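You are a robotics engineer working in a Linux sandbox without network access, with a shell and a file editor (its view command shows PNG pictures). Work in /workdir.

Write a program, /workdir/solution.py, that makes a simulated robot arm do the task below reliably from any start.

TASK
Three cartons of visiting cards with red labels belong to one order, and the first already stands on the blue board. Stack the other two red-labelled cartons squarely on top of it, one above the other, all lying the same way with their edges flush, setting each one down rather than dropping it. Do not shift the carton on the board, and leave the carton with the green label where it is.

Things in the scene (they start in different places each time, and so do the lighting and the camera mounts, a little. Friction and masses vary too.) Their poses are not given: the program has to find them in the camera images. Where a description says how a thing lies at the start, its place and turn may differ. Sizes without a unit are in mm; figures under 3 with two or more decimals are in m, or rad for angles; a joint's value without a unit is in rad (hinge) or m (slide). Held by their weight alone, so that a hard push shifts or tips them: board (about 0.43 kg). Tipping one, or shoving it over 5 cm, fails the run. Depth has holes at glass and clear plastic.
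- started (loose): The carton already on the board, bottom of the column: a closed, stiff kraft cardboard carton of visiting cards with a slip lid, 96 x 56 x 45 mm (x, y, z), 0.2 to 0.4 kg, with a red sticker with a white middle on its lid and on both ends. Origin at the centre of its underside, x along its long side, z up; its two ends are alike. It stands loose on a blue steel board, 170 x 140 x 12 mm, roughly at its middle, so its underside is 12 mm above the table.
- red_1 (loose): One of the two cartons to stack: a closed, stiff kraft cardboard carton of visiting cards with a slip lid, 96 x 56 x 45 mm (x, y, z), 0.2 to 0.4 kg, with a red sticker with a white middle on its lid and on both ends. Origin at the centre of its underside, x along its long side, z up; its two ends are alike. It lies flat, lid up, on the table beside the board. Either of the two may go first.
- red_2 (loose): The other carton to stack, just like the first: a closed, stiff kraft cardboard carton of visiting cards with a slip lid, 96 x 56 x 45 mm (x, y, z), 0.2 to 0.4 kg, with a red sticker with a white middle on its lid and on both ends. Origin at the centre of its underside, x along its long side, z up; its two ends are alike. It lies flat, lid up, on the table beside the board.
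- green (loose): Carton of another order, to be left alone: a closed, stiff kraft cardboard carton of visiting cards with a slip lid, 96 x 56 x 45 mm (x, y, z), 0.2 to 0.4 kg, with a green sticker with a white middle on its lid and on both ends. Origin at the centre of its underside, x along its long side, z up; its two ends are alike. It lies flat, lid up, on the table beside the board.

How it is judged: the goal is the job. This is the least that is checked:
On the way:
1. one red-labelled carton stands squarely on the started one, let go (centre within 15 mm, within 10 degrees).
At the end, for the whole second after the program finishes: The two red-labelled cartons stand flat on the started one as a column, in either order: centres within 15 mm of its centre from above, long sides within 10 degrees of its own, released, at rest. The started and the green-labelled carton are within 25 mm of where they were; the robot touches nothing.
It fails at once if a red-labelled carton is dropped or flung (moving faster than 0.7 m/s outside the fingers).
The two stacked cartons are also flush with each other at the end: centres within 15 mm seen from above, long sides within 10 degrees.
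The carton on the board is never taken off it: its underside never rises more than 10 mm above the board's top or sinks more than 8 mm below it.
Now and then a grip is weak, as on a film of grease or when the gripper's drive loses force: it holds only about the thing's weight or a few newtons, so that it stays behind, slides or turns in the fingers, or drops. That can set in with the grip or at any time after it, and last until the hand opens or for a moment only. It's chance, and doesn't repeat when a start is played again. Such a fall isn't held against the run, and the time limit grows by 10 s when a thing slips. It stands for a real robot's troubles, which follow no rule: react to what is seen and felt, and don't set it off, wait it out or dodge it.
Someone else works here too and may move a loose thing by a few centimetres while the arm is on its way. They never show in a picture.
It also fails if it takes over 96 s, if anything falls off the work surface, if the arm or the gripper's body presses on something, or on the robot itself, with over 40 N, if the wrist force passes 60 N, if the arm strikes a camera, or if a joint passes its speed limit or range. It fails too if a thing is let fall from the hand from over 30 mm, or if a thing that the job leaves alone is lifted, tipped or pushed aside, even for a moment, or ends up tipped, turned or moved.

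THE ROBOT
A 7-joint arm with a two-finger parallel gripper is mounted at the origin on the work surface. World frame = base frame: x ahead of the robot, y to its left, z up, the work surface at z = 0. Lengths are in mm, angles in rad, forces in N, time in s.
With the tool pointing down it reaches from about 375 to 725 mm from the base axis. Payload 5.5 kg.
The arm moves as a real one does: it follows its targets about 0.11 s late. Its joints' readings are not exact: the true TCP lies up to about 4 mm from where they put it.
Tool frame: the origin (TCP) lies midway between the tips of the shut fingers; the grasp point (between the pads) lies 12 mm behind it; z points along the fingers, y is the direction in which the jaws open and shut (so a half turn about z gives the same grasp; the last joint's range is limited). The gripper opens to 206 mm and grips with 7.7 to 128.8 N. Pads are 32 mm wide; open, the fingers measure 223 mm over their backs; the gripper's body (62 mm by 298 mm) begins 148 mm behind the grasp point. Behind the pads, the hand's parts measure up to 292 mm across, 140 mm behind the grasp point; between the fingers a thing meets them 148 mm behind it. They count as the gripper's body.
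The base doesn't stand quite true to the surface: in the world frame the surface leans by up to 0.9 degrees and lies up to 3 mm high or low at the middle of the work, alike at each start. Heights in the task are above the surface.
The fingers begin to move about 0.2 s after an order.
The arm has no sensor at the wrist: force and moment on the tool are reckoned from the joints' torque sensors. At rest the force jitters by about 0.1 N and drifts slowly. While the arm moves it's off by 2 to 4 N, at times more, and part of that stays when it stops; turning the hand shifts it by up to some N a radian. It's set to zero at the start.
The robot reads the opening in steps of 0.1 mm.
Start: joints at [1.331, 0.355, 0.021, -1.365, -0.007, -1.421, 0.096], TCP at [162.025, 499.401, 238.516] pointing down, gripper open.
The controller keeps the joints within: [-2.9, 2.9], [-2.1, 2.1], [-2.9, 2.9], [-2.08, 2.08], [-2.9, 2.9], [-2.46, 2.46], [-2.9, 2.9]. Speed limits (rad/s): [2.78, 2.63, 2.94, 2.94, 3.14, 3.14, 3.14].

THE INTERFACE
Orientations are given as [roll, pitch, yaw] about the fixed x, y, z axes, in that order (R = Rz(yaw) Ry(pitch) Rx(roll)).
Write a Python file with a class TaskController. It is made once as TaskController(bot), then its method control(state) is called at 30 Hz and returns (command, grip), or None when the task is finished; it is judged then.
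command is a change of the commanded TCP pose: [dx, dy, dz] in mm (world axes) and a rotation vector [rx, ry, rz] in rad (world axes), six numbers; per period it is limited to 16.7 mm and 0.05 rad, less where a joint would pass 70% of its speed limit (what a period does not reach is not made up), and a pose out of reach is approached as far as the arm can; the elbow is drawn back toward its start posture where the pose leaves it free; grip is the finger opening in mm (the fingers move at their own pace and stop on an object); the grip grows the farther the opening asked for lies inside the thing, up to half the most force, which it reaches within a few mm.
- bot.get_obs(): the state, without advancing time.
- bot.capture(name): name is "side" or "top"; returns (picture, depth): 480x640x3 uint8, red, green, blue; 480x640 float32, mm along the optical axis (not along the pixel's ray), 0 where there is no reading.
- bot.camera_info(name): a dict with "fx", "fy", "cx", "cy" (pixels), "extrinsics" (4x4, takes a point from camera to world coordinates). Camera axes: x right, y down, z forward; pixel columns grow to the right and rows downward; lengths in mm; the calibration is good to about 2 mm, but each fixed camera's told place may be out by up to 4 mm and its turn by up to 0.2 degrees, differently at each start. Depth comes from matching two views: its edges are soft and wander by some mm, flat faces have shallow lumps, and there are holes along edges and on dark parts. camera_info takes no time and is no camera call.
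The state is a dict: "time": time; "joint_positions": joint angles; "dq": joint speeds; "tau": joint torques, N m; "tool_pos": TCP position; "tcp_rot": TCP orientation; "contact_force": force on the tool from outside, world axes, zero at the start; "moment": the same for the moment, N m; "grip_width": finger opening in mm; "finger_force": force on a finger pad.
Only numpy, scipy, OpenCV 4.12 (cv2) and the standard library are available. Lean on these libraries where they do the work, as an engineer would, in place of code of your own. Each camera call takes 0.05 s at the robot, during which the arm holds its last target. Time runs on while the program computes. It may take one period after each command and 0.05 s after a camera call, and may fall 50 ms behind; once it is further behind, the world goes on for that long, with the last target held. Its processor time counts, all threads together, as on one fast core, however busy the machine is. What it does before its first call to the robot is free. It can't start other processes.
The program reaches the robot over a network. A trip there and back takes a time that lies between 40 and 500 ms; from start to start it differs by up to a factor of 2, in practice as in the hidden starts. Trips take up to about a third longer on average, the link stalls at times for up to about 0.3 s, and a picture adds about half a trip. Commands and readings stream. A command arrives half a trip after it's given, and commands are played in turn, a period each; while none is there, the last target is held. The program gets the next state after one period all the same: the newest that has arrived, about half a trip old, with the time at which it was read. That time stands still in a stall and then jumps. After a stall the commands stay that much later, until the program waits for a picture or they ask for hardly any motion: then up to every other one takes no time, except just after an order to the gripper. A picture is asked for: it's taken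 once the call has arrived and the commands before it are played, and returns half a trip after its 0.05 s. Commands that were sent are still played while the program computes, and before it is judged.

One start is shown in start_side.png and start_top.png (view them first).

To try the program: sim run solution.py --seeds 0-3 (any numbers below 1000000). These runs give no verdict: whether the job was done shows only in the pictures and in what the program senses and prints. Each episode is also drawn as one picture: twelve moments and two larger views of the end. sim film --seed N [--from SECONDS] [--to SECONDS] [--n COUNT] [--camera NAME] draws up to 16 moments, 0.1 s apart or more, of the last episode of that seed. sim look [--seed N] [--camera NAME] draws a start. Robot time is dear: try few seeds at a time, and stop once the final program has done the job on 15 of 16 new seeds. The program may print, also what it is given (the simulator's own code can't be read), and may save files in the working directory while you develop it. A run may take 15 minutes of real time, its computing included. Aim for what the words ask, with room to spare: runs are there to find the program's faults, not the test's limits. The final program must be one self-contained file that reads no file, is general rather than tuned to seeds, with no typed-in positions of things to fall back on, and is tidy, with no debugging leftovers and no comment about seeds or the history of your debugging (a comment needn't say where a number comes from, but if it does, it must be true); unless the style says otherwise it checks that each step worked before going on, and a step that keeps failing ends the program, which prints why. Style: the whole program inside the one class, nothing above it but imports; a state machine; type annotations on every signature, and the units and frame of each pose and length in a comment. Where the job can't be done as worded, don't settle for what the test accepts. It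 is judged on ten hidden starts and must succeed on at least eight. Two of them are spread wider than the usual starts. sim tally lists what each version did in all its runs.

View /workdir/start_side.png

View /workdir/start_top.png

```bash
cd /workdir; ls -la; sim --help; sim run --help; python3 --version; nproc
```

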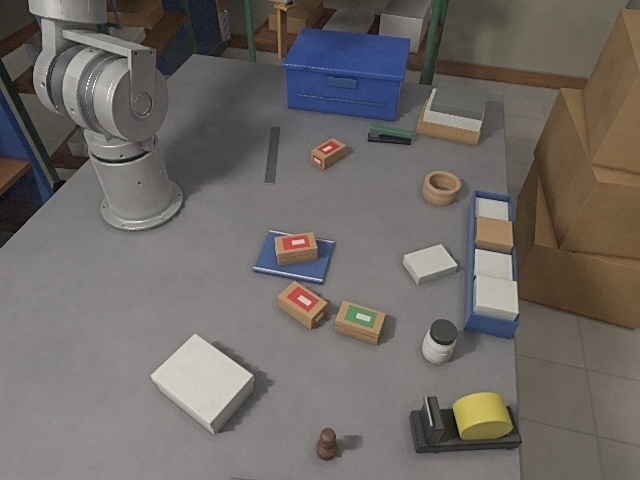

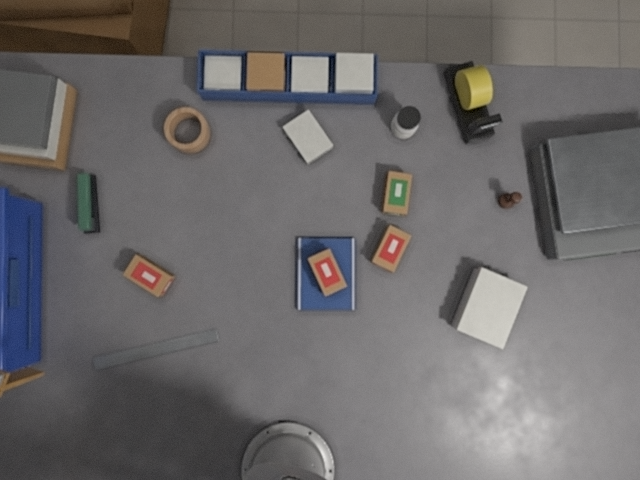

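```text
total 792
drwxr-xr-x  3 agent agent   4096 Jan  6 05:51 .
drwxr-xr-x 23 root  root    4096 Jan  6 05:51 ..
drwxr-xr-x  2 agent agent   4096 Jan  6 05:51 pics
-rw-r--r--  1 agent agent 416866 Jan  1  1970 start_side.png
-rw-r--r--  1 agent agent 377650 Jan  1  1970 start_top.png
usage: sim [-h] {run,look,film,tally} ...

positional arguments:
  {run,look,film,tally}

options:
  -h, --help            show this help message and exit
usage: sim run [-h] [--seeds SEEDS] [--film] program

positional arguments:
  program

options:
  -h, --help     show this help message and exit
  --seeds SEEDS
  --film
Python 3.13.15
4
```

```bash
cd /workdir; mkdir -p dev; cat > dev/probe.py <<'E'
import numpy as np, pickle, time
class TaskController:
    def __init__(s, bot):
        s.bot=bot; s.n=0
    def control(s, st):
        if s.n==0:
            print(st)
            d={}
            for c in ('top','side'):
                d[c]=[s.bot.capture(c) for _ in range(3)]; d[c+'_i']=s.bot.camera_info(c); print(d[c+'_i'], s.bot.get_obs()['time'])
            pickle.dump(d,open('/workdir/dev/p_%d.pkl'%(time.time()*1000),'wb'))
        s.n+=1
        if s.n>3: return None
        return [0]*6, 206
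E
sim run dev/probe.py --seeds 0-5; ls dev pics; sim look --help; sim tally
```

```text
seed 0: ran (2.63 s)
  peaks (forces smoothed over 0.04 s; joint_speed as a share of its limit): {'wrist_N': 0.09, 'joint_speed': 0.0}
  printed:
    {'time': 0.0, 'joint_positions': array([ 1.33149148,  0.35517098,  0.02126597, -1.36592541, -0.00733273,
           -1.42151695,  0.09551054]), 'dq': array([-7.78488283e-04, -3.17425733e-04, -5.56265315e-04,  9.20638722e-05,
            5.98967274e-04,  9.60007112e-04,  2.39242098e-04]), 'tau': array([ 2.48491005e-01, -7.32071755e+01, -3.42826332e+00,  3.79811399e+01,
           -2.13914878e+00,  6.40955881e-02,  2.10584170e-02]), 'tool_pos': array([161.87440261, 499.01993068, 238.10453038]), 'tcp_rot': array([-3.14153860e+00,  9.52316578e-04,  1.25701752e+00]), 'contact_force': array([0., 0., 0.]), 'moment': array([-0.0016267 , -0.00105221, -0.00244682]), 'finger_force': 0.0, 'grip_width': 205.547}
    {'fx': 493.73648762799036, 'fy': 493.73648762799036, 'cx': 315.705529181538, 'cy': 238.10661271360394, 'extrinsics': array([[-5.95277133e-03, -9.97478670e-01,  7.07168062e-02,
             4.54591276e+02],
           [-9.99959653e-01,  5.46197788e-03, -7.13161045e-03,
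            -3.95532281e+01],
           [ 6.72737568e-03, -7.07564058e-02, -9.97470939e-01,
             1.17917076e+03],
           [ 0.00000000e+00,  0.00000000e+00,  0.00000000e+00,
             1.00000000e+00]])} 0.5667
    {'fx': 466.0612522790626, 'fy': 466.0612522790626, 'cx': 320.6695045282913, 'cy': 240.71707759942618, 'extrinsics': array([[ 9.81835482e-01,  1.40884254e-01, -1.27085457e-01,
             6.81861340e+02],
           [ 1.89407100e-01, -6.88472859e-01,  7.00092903e-01,
            -8.41141305e+02],
           [ 1.11371781e-02, -7.11446940e-01, -7.02651560e-01,
             8.40585444e+02],
           [ 0.00000000e+00,  0.00000000e+00,  0.00000000e+00,
             1.00000000e+00]])} 1.1167
seed 1: ran (3.08 s)
  peaks (forces smoothed over 0.04 s; joint_speed as a share of its limit): {'wrist_N': 0.09, 'joint_speed': 0.0}
  printed:
    {'time': 0.0, 'joint_positions': array([ 1.33149833,  0.35517726,  0.02125641, -1.36593223, -0.00733079,
           -1.42149882,  0.09549698]), 'dq': array([-6.67280949e-04, -3.49989213e-05,  8.94650349e-04,  7.49961008e-04,
            6.94428399e-04,  3.82754227e-04,  4.57117536e-04]), 'tau': array([ 2.51573432e-01, -7.31842393e+01, -3.41723706e+00,  3.80084429e+01,
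           -2.11871752e+00,  7.29046899e-02,  2.06992980e-02]), 'tool_pos': array([161.87557403, 499.02306759, 238.09911136]), 'tcp_rot': array([-3.14153938e+00,  9.47258894e-04,  1.25702872e+00]), 'contact_force': array([0., 0., 0.]), 'moment': array([ 0.00241454, -0.00552436,  0.00163444]), 'finger_force': 0.0, 'grip_width': 205.547}
    {'fx': 493.73648762799036, 'fy': 493.73648762799036, 'cx': 315.705529181538, 'cy': 238.10661271360394, 'extrinsics': array([[-2.02226888e-02, -9.96552357e-01,  8.04639223e-02,
             4.39463830e+02],
           [-9.99789661e-01,  1.98818948e-02, -5.03437999e-03,
            -2.96350768e+01],
           [ 3.41724800e-03, -8.05488063e-02, -9.96744808e-01,
             1.20171083e+03],
           [ 0.00000000e+00,  0.00000000e+00,  0.00000000e+00,
             1.00000000e+00]])} 0.725
    {'fx': 466.0612522790626, 'fy': 466.0612522790626, 'cx': 320.6695045282913, 'cy': 240.71707759942618, 'extrinsics': array([[ 9.86118555e-01,  1.06110839e-01, -1.27713296e-01,
             6.81312782e+02],
           [ 1.65246653e-01, -7.02393598e-01,  6.92341518e-01,
            -8.26541536e+02],
           [-1.62400626e-02, -7.03835012e-01, -7.10177820e-01,
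             8.54696411e+02],
           [ 0.00000000e+00,  0.00000000e+00,  0.00000000e+00,
             1.00000000e+00]])} 1.4667
seed 2: ran (3.06 s)
  peaks (forces smoothed over 0.04 s; joint_speed as a share of its limit): {'wrist_N': 0.09, 'joint_speed': 0.0}
  printed:
    {'time': 0.0, 'joint_positions': array([ 1.33150756,  0.35517749,  0.02126082, -1.36592605, -0.00733825,
           -1.42149332,  0.09550155]), 'dq': array([ 4.56065265e-04,  2.68426337e-04,  5.29303280e-04, -4.62355310e-04,
            6.00548687e-04, -5.28154695e-06,  2.22038890e-04]), 'tau': array([ 2.48077227e-01, -7.32052921e+01, -3.45151700e+00,  3.79808897e+01,
           -2.13286517e+00,  6.56522343e-02, -3.75069291e-03]), 'tool_pos': array([161.87353108, 499.03064055, 238.10147594]), 'tcp_rot': array([-3.14154411e+00,  9.35271273e-04,  1.25703858e+00]), 'contact_force': array([0., 0., 0.]), 'moment': array([ 0.00060809,  0.00317247, -0.00172784]), 'finger_force': 0.0, 'grip_width': 205.547}
    {'fx': 493.73648762799036, 'fy': 493.73648762799036, 'cx': 315.705529181538, 'cy': 238.10661271360394, 'extrinsics': array([[ 1.48032493e-02, -9.97060805e-01,  7.51705725e-02,
             4.49127097e+02],
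           [-9.99418544e-01, -1.70637923e-02, -2.95194847e-02,
            -1.17097081e+01],
           [ 3.07154162e-02, -7.46898799e-02, -9.96733658e-01,
             1.20474662e+03],
           [ 0.00000000e+00,  0.00000000e+00,  0.00000000e+00,
             1.00000000e+00]])} 0.725
    {'fx': 466.0612522790626, 'fy': 466.0612522790626, 'cx': 320.6695045282913, 'cy': 240.71707759942618, 'extrinsics': array([[ 9.83483486e-01,  1.40991527e-01, -1.13497232e-01,
             6.76943017e+02],
           [ 1.80490015e-01, -7.17010676e-01,  6.73289718e-01,
            -8.23747184e+02],
           [ 1.35494184e-02, -6.82654436e-01, -7.30615722e-01,
             8.76068915e+02],
           [ 0.00000000e+00,  0.00000000e+00,  0.00000000e+00,
             1.00000000e+00]])} 1.5083
seed 3: ran (2.82 s)
  peaks (forces smoothed over 0.04 s; joint_speed as a share of its limit): {'wrist_N': 0.09, 'joint_speed': 0.0}
  printed:
    {'time': 0.0, 'joint_positions': array([ 1.33150091,  0.35517626,  0.02125397, -1.36592683, -0.00732156,
           -1.42150243,  0.09550372]), 'dq': array([ 5.91013592e-05,  4.18517566e-04, -7.65202222e-05, -2.85289912e-04,
            2.32107591e-04, -6.57220247e-04,  1.22865490e-04]), 'tau': array([ 2.71363433e-01, -7.31954976e+01, -3.43954227e+00,  3.79599432e+01,
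           -2.13346147e+00,  7.89649714e-02,  2.54861778e-02]), 'tool_pos': array([161.8715381 , 499.02491142, 238.10112307]), 'tcp_rot': array([-3.14153091e+00,  9.45284545e-04,  1.25702087e+00]), 'contact_force': array([0., 0., 0.]), 'moment': array([-0.00160698, -0.002234  , -0.00341617]), 'finger_force': 0.0, 'grip_width': 205.547}
    {'fx': 493.73648762799036, 'fy': 493.73648762799036, 'cx': 315.705529181538, 'cy': 238.10661271360394, 'extrinsics': array([[ 2.33784951e-02, -9.98678661e-01,  4.57643754e-02,
             4.62383659e+02],
           [-9.99710407e-01, -2.30923755e-02,  6.77081734e-03,
            -2.86262475e+01],
           [-5.70506266e-03, -4.59094139e-02, -9.98929316e-01,
             1.20620993e+03],
           [ 0.00000000e+00,  0.00000000e+00,  0.00000000e+00,
             1.00000000e+00]])} 0.625
    {'fx': 466.0612522790626, 'fy': 466.0612522790626, 'cx': 320.6695045282913, 'cy': 240.71707759942618, 'extrinsics': array([[ 9.82376703e-01,  1.39353536e-01, -1.24565668e-01,
             6.61453860e+02],
           [ 1.86656123e-01, -6.96571935e-01,  6.92782095e-01,
            -8.19205708e+02],
           [ 9.77268606e-03, -7.03823935e-01, -7.10307232e-01,
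             8.40154188e+02],
           [ 0.00000000e+00,  0.00000000e+00,  0.00000000e+00,
             1.00000000e+00]])} 1.2917
seed 4: ran (2.95 s)
  peaks (forces smoothed over 0.04 s; joint_speed as a share of its limit): {'wrist_N': 0.09, 'joint_speed': 0.0}
  printed:
    {'time': 0.0, 'joint_positions': array([ 1.33149995,  0.35517755,  0.02125889, -1.36592133, -0.00732936,
           -1.4215029 ,  0.09548884]), 'dq': array([-0.00023788, -0.00034018, -0.00027558,  0.00027142,  0.00052378,
           -0.00034684,  0.00012089]), 'tau': array([ 2.56308275e-01, -7.32238545e+01, -3.44792390e+00,  3.79850960e+01,
           -2.14389542e+00,  9.58472545e-02, -9.30698072e-03]), 'tool_pos': array([161.87378455, 499.02774782, 238.10268823]), 'tcp_rot': array([-3.14153649e+00,  9.40951975e-04,  1.25704051e+00]), 'contact_force': array([0., 0., 0.]), 'moment': array([ 0.00634525, -0.00455743,  0.00681408]), 'finger_force': 0.0, 'grip_width': 205.547}
    {'fx': 493.73648762799036, 'fy': 493.73648762799036, 'cx': 315.705529181538, 'cy': 238.10661271360394, 'extrinsics': array([[ 1.34293123e-02, -9.96354688e-01,  8.42436280e-02,
             4.40091713e+02],
           [-9.99856807e-01, -1.25132789e-02,  1.13922581e-02,
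            -4.24284978e+01],
           [-1.02965658e-02, -8.43845550e-02, -9.96380062e-01,
             1.20603349e+03],
           [ 0.00000000e+00,  0.00000000e+00,  0.00000000e+00,
             1.00000000e+00]])} 0.675
    {'fx': 466.0612522790626, 'fy': 466.0612522790626, 'cx': 320.6695045282913, 'cy': 240.71707759942618, 'extrinsics': array([[ 9.72532725e-01,  1.67664906e-01, -1.61457664e-01,
             6.96977111e+02],
           [ 2.32709558e-01, -6.85059246e-01,  6.90318833e-01,
            -8.52931162e+02],
           [ 5.13417702e-03, -7.08930397e-01, -7.05259762e-01,
             8.69366985e+02],
           [ 0.00000000e+00,  0.00000000e+00,  0.00000000e+00,
             1.00000000e+00]])} 1.4083
seed 5: ran (2.82 s)
  peaks (forces smoothed over 0.04 s; joint_speed as a share of its limit): {'wrist_N': 0.09, 'joint_speed': 0.0}
  printed:
    {'time': 0.0, 'joint_positions': array([ 1.33150143,  0.35517028,  0.0212571 , -1.36593728, -0.00732806,
           -1.42151151,  0.09548676]), 'dq': array([-3.91009104e-04, -6.76588160e-04,  3.04815132e-04,  8.02087760e-05,
            5.67320781e-04, -1.15364994e-03, -3.20026864e-04]), 'tau': array([ 2.65874900e-01, -7.32294253e+01, -3.42690252e+00,  3.79493858e+01,
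           -2.14803431e+00,  5.99560701e-02,  3.04183271e-02]), 'tool_pos': array([161.87073473, 499.01624196, 238.10074114]), 'tcp_rot': array([-3.14153761e+00,  9.58235517e-04,  1.25704232e+00]), 'contact_force': array([0., 0., 0.]), 'moment': array([-0.00053625,  0.00143536,  0.0023009 ]), 'finger_force': 0.0, 'grip_width': 205.547}
    {'fx': 493.73648762799036, 'fy': 493.73648762799036, 'cx': 315.705529181538, 'cy': 238.10661271360394, 'extrinsics': array([[-1.49475119e-02, -9.97758521e-01,  6.52265707e-02,
             4.48415054e+02],
           [-9.99645720e-01,  1.34752600e-02, -2.29532349e-02,
            -1.71777849e+01],
           [ 2.20228407e-02, -6.55465561e-02, -9.97606457e-01,
             1.19304107e+03],
           [ 0.00000000e+00,  0.00000000e+00,  0.00000000e+00,
             1.00000000e+00]])} 0.6917
    {'fx': 466.0612522790626, 'fy': 466.0612522790626, 'cx': 320.6695045282913, 'cy': 240.71707759942618, 'extrinsics': array([[ 9.87071011e-01,  1.02504212e-01, -1.23222177e-01,
             6.65420114e+02],
           [ 1.59655334e-01, -6.96774265e-01,  6.99296645e-01,
            -8.29637298e+02],
           [-1.41771904e-02, -7.09928525e-01, -7.04131023e-01,
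             8.58978774e+02],
           [ 0.00000000e+00,  0.00000000e+00,  0.00000000e+00,
             1.00000000e+00]])} 1.3
seed 0 drawn, picture: /workdir/pics/film_6_0.png
seed 1 drawn, picture: /workdir/pics/film_6_1.png
seed 2 drawn, picture: /workdir/pics/film_6_2.png
seed 3 drawn, picture: /workdir/pics/film_6_3.png
seed 4 drawn, picture: /workdir/pics/film_6_4.png
seed 5 drawn, picture: /workdir/pics/film_6_5.png
6 run
dev:
p_1799214714396.pkl
p_1799214714829.pkl
p_1799214715379.pkl
p_1799214715543.pkl
p_1799214721610.pkl
p_1799214721701.pkl
probe.py

pics:
film_6_0.png
film_6_1.png
film_6_2.png
film_6_3.png
film_6_4.png
film_6_5.png
usage: sim look [-h] [--seed SEED] [--camera CAMERA]

options:
  -h, --help       show this help message and exit
  --seed SEED
  --camera CAMERA
version 1, dev/probe.py: 6 runs, on seeds 0-5; peak wrist force 0 N, highest fall 0 mm, largest shift of a thing to be left alone 0 mm
The program as it stands hasn't run.
```

```bash
cd /workdir; cat > dev/v.py <<'E'
import pickle,glob,numpy as np,cv2
fs=sorted(glob.glob('dev/p_*.pkl'))
T=[];S=[]
for f in fs:
    d=pickle.load(open(f,'rb')); T.append(d['top'][0][0]); S.append(d['side'][0][0])
cv2.imwrite('dev/tops.png',np.vstack([np.hstack(T[:3]),np.hstack(T[3:])])[...,::-1])
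cv2.imwrite('dev/sides.png',np.vstack([np.hstack(S[:3]),np.hstack(S[3:])])[...,::-1])
def cloud(dep,i):
    v,u=np.mgrid[:480,:640]; P=np.stack([(u-i['cx'])/i['fx']*dep,(v-i['cy'])/i['fy']*dep,dep],-1); E=i['extrinsics']; return P@E[:3,:3].T+E[:3,3]
d=pickle.load(open(fs[0],'rb'))
rows=[]
for c in('top','side'):
    im,dep=d[c][0]; z=cloud(dep,d[c+'_i'])[...,2]
    zz=cv2.applyColorMap(np.clip((z+15)*3,0,255).astype('u1'),cv2.COLORMAP_TURBO); zz[dep==0]=0
    sl=np.s_[150:350,230:470]
    rows.append(np.hstack([cv2.resize(x[sl],None,fx=4,fy=4,interpolation=0) for x in (im[...,::-1],zz)]))
    print(np.std((d[c][0][1]-d[c][1][1])[(dep>0)&(d[c][1][1]>0)]),np.median(abs(d[c][0][1]-d[c][1][1])))
cv2.imwrite('dev/z.png',np.vstack(rows))
E
python3 dev/v.py
```

View /workdir/dev/tops.png

View /workdir/dev/z.png

View /workdir/pics/film_6_1.png

```text
4.851496 2.631775
9.085851 2.854004
```

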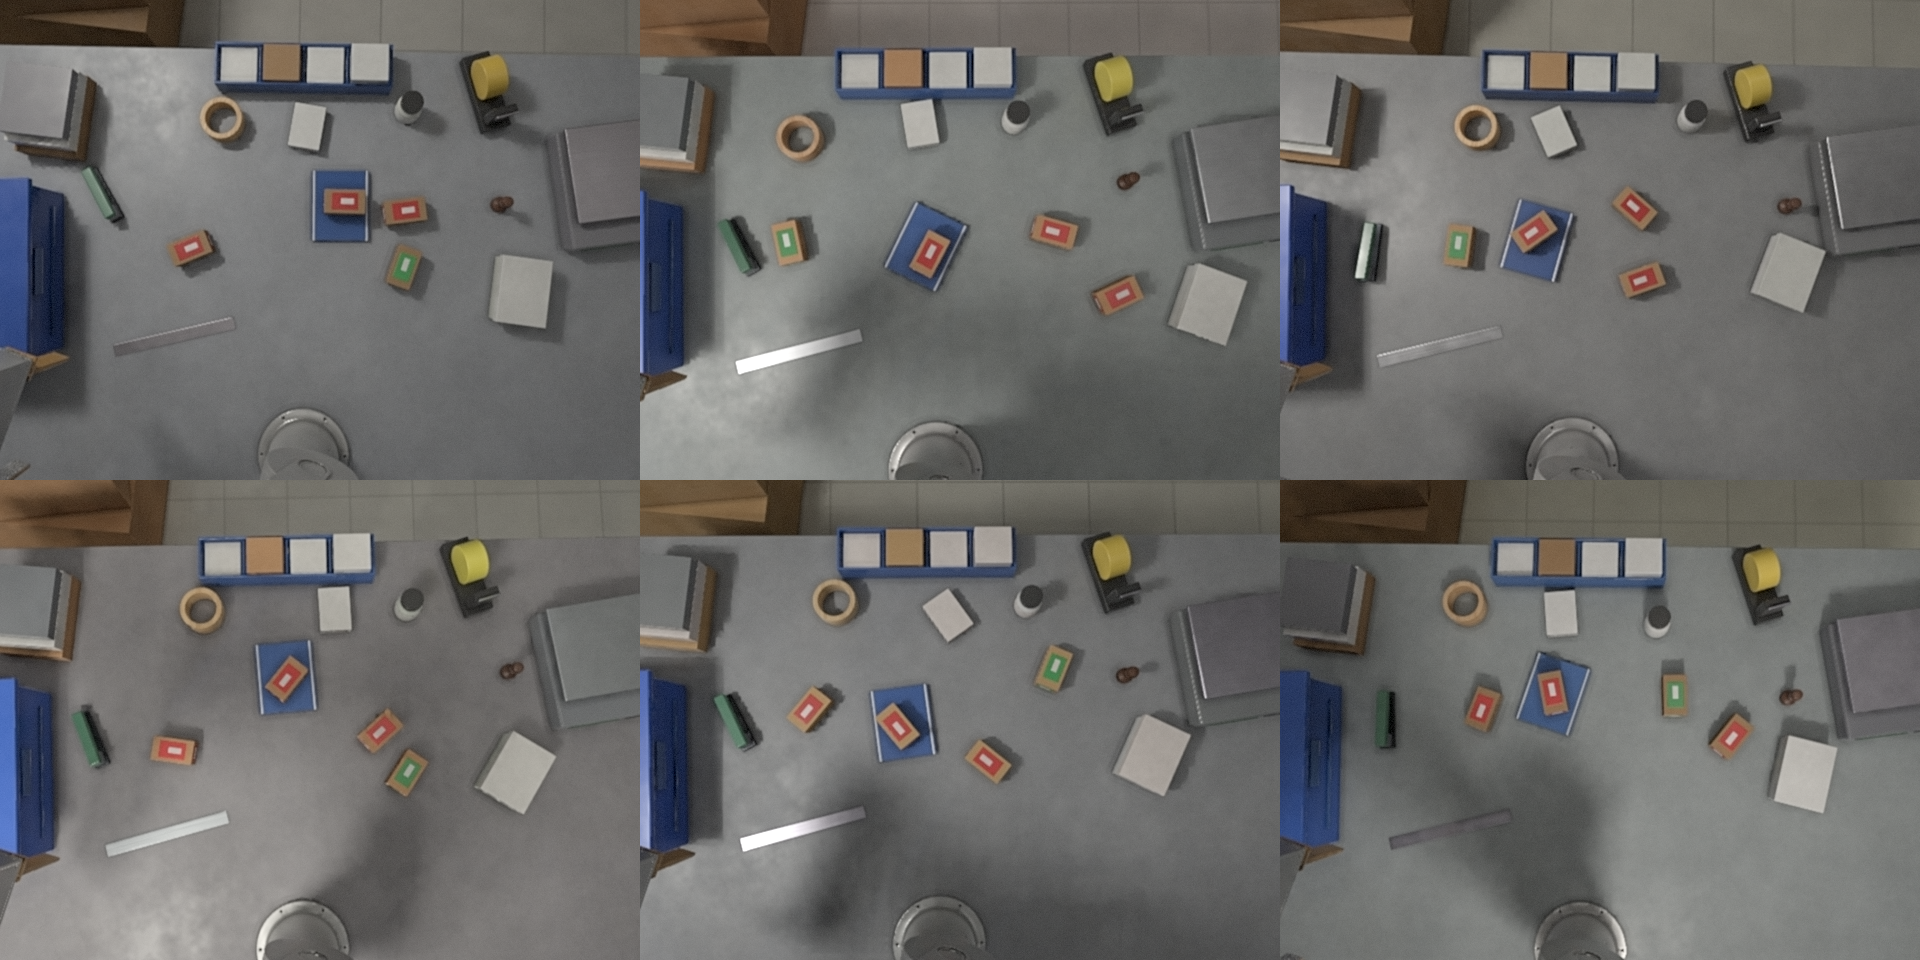

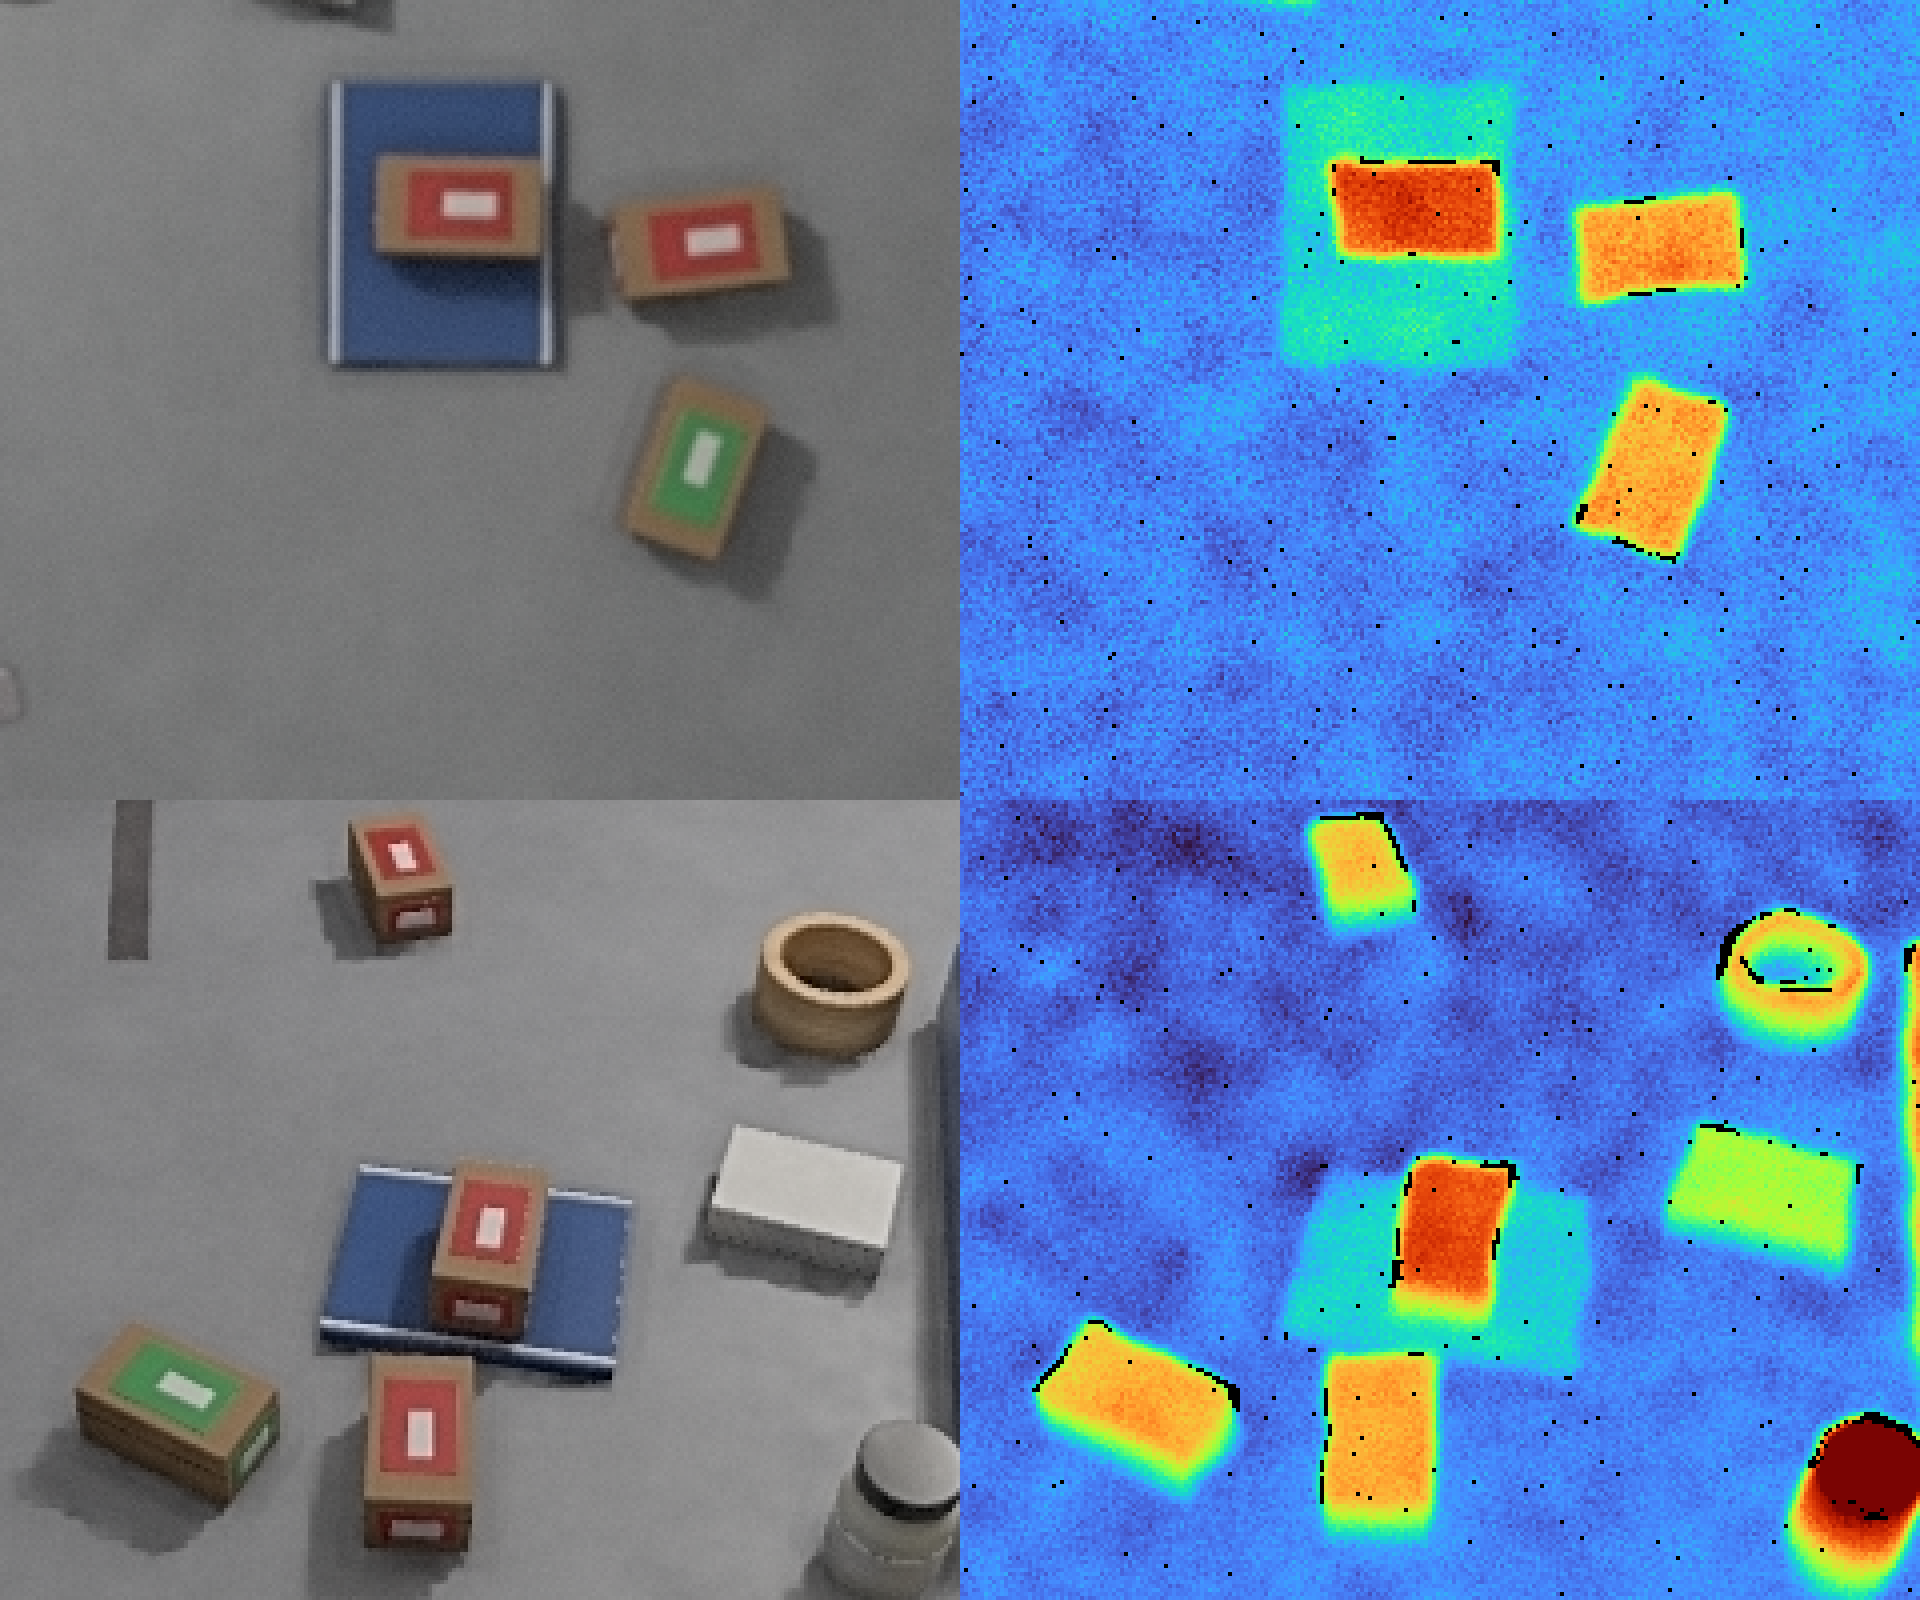

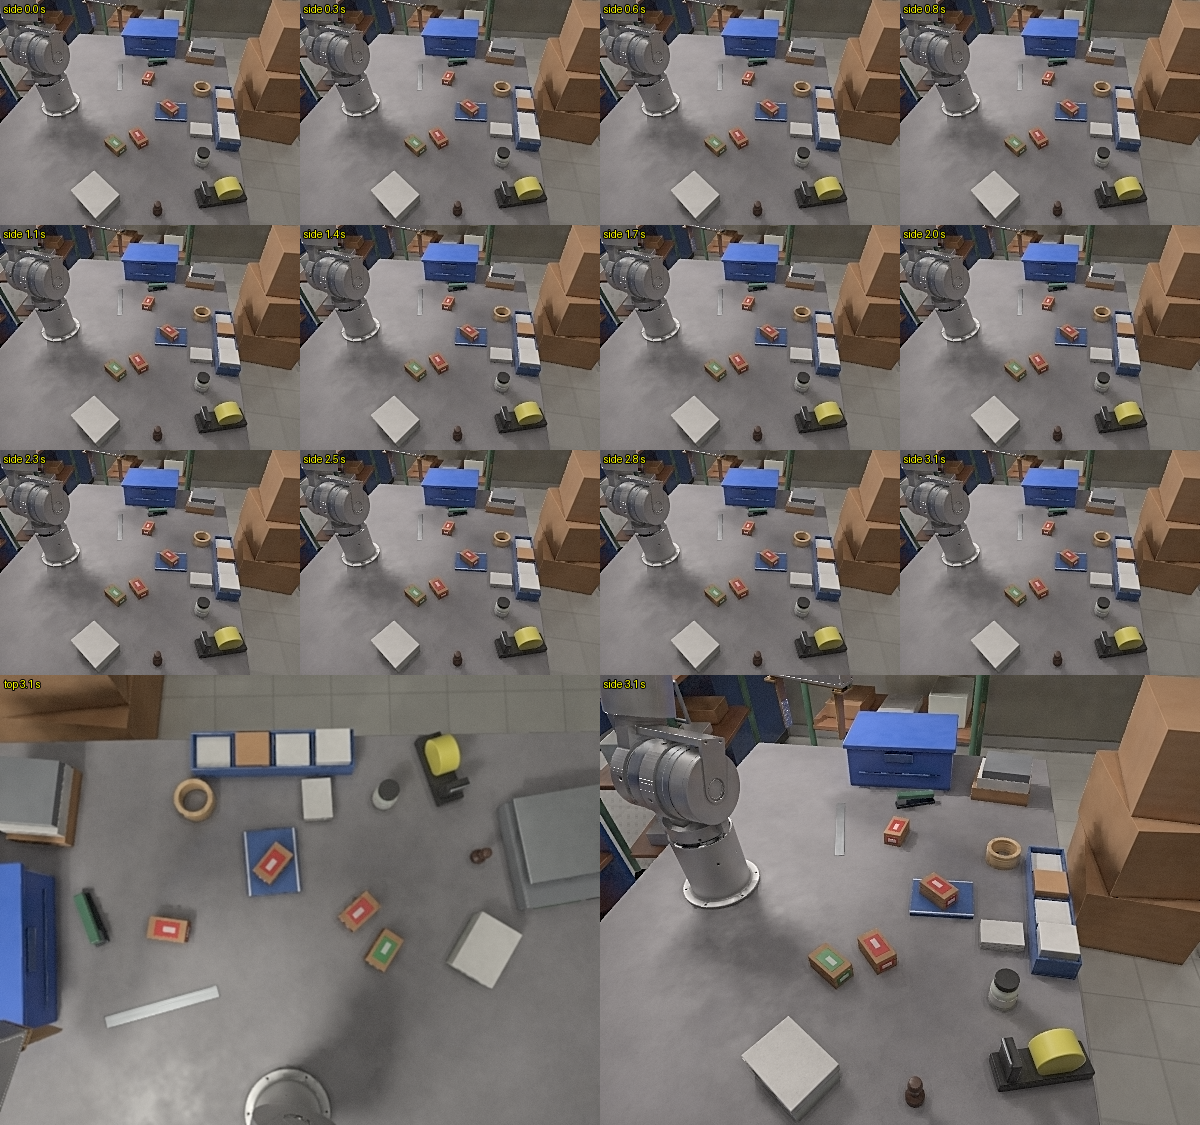

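```bash
cd /workdir; cat > dev/o.py <<'E'
import pickle,glob,numpy as np,cv2
from scipy import ndimage as ni
def cloud(dep,i):
    v,u=np.mgrid[:480,:640]; P=np.stack([(u-i['cx'])/i['fx']*dep,(v-i['cy'])/i['fy']*dep,dep],-1); E=i['extrinsics']; return P@E[:3,:3].T+E[:3,3]
def proj(P,i):
    E=i['extrinsics'];Q=(P-E[:3,3])@E[:3,:3]; return (Q[...,0]/Q[...,2]*i['fx']+i['cx']).astype('f4'),(Q[...,1]/Q[...,2]*i['fy']+i['cy']).astype('f4')
rows=[]
for f in sorted(glob.glob('dev/p_*.pkl')):
    d=pickle.load(open(f,'rb'));row=[]
    for c in('top','side'):
        im,dep=d[c][0];i=d[c+'_i'];P=cloud(dep,i)
        m=(dep>0)&(abs(P[...,2])<15)&(P[...,0]>250)&(P[...,0]<750)&(abs(P[...,1])<450);Q=P[m]
        for t in(8,5,4):
            A=np.c_[Q[:,0]-500,Q[:,1],np.ones(len(Q))];p=np.linalg.lstsq(A,Q[:,2],rcond=None)[0];Q=Q[abs(A@p-Q[:,2])<t]
        print(c,p.round(4))
        F=im.astype('f4');r=(F[...,0]-F[...,1])/(F.sum(-1)+1);k=(F[...,1]-F[...,2])/(F.sum(-1)+1)
        m=(r>.22)&(k<.06)&(dep>0)&(P[...,2]>30)&(P[...,2]<70)&(P[...,0]>200)
        L,n=ni.label(m);out=[]
        for j in range(1,n+1):
            Q=P[L==j]
            if len(Q)<110: continue
            z=np.median(Q[:,2]);c0=Q.mean(0)
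            v,u=np.nonzero(L==j);R=np.c_[(u-i['cx'])/i['fx'],(v-i['cy'])/i['fy'],np.ones(len(u))]@i['extrinsics'][:3,:3].T;o=i['extrinsics'][:3,3]
            Q=o+R*((z-o[2])/R[:,2])[:,None]
            (x,y),(w,h),a=cv2.minAreaRect(Q[:,:2].astype('f4'))
            if w<h:a+=90;w,h=h,w
            if h<25: continue
            print('  ',np.round([x,y,z,z-p@[x-500,y,1],w,h,a%180],1),np.median(r[L==j]).round(2),np.median(k[L==j]).round(2))
            a=np.radians(a);gy,gx=np.mgrid[-40:40:.4,-60:60:.4]
            G=np.stack([x+gx*np.cos(a)-gy*np.sin(a),y+gx*np.sin(a)+gy*np.cos(a),z+0*gx],-1)
            out.append((y,cv2.remap(im,*proj(G,i),cv2.INTER_CUBIC)))
        out=[o for _,o in sorted(out,key=lambda t:t[0])]
        row+=(out+[np.zeros((200,300,3),'u1')]*3)[:3]
    rows.append(np.hstack(row))
cv2.imwrite('dev/o.png',np.vstack(rows)[...,::-1])
E
python3 dev/o.py
```

View /workdir/dev/o.png

```text
top [ 0.0052 -0.0066 -0.8573]
   [603.4 -86.1  57.   56.7  58.5  37.6  91.3] 0.3 0.02
   [ 586.8 -230.3   45.9   44.8   60.5   38.4   98. ] 0.3 0.02
   [485.2 278.7  43.   45.8  59.   36.2 113.8] 0.26 0.02
side [ 3.2000e-03 -7.5000e-03 -3.3494e+00]
   [603.3 -85.1  55.7  58.1  57.6  36.8  89.6] 0.27 0.02
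   [ 585.9 -228.5   44.5   45.8   59.7   37.7   98.8] 0.27 0.01
top [ 0.0043 -0.0031  0.5644]
   [ 549.6 -276.    47.5   45.9   59.7   37.6   74.4] 0.27 0.02
   [499.7  12.5  57.8  57.2  59.9  37.9 152. ] 0.3 0.03
   [ 402.8 -422.3   46.6   45.1   57.9   37.4  115.4] 0.25 0.02
side [ 1.0000e-03 -3.0000e-03  1.1133e+00]
   [ 396.9 -425.5   47.3   45.    58.7   35.4  114.2] 0.24 0.01
top [ 0.0072 -0.0042  1.8269]
   [ 611.1 -137.2   48.8   45.6   59.9   37.8   49.5] 0.32 0.03
   [550.   99.7  59.   57.3  58.5  35.9 126.3] 0.26 0.02
   [ 441.9 -156.9   47.5   45.4   59.6   37.5  110.7] 0.29 0.02
side [ 0.0069 -0.0027 -0.6262]
   [ 440.7 -158.5   47.5   48.1   57.7   36.5  110.3] 0.25 0.02
top [ 2.8000e-03 -1.1000e-03 -5.6178e+00]
   [629.1  31.7  51.3  56.6  60.5  38.1 140.6] 0.3 0.03
   [ 502.7 -188.3   39.4   44.8   57.1   38.1  133.4] 0.26 0.02
   [466.  303.4  39.   45.1  60.3  37.4  81.8] 0.28 0.02
side [ 1.2000e-03 -4.4000e-03 -6.1625e+00]
   [632.4  27.7  51.1  57.3  59.5  37.7 140.8] 0.28 0.03
   [ 504.1 -190.6   38.2   43.5   59.6   38.7  130.7] 0.26 0.02
top [ 3.3000e-03 -3.3000e-03 -7.0657e+00]
   [552.  299.   38.9  46.8  54.9  35.2 140.4] 0.25 0.02
   [507.9  93.3  49.5  56.8  58.   35.7  39.2] 0.27 0.02
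   [ 422.  -117.2   37.5   44.4   59.    37.2   50.5] 0.29 0.02
side [ 4.0000e-03 -1.7000e-03  4.5972e+00]
top [ 2.6000e-03 -4.6000e-03 -8.0708e+00]
   [600.2  74.9  51.   59.1  58.9  38.4  12.1] 0.29 0.02
   [560.  244.5  36.4  45.5  61.5  38.9 160.7] 0.3 0.02
   [ 501.4 -353.3   38.5   44.9   59.2   38.5  141.4] 0.27 0.02
side [ 2.7000e-03 -2.4000e-03  5.1386e+00]
   [598.8  69.8  61.   55.7  61.   31.7  13.8] 0.29 0.03
   [ 504.3 -354.1   51.2   45.3   59.5   37.3  141.8] 0.29 0.02
```

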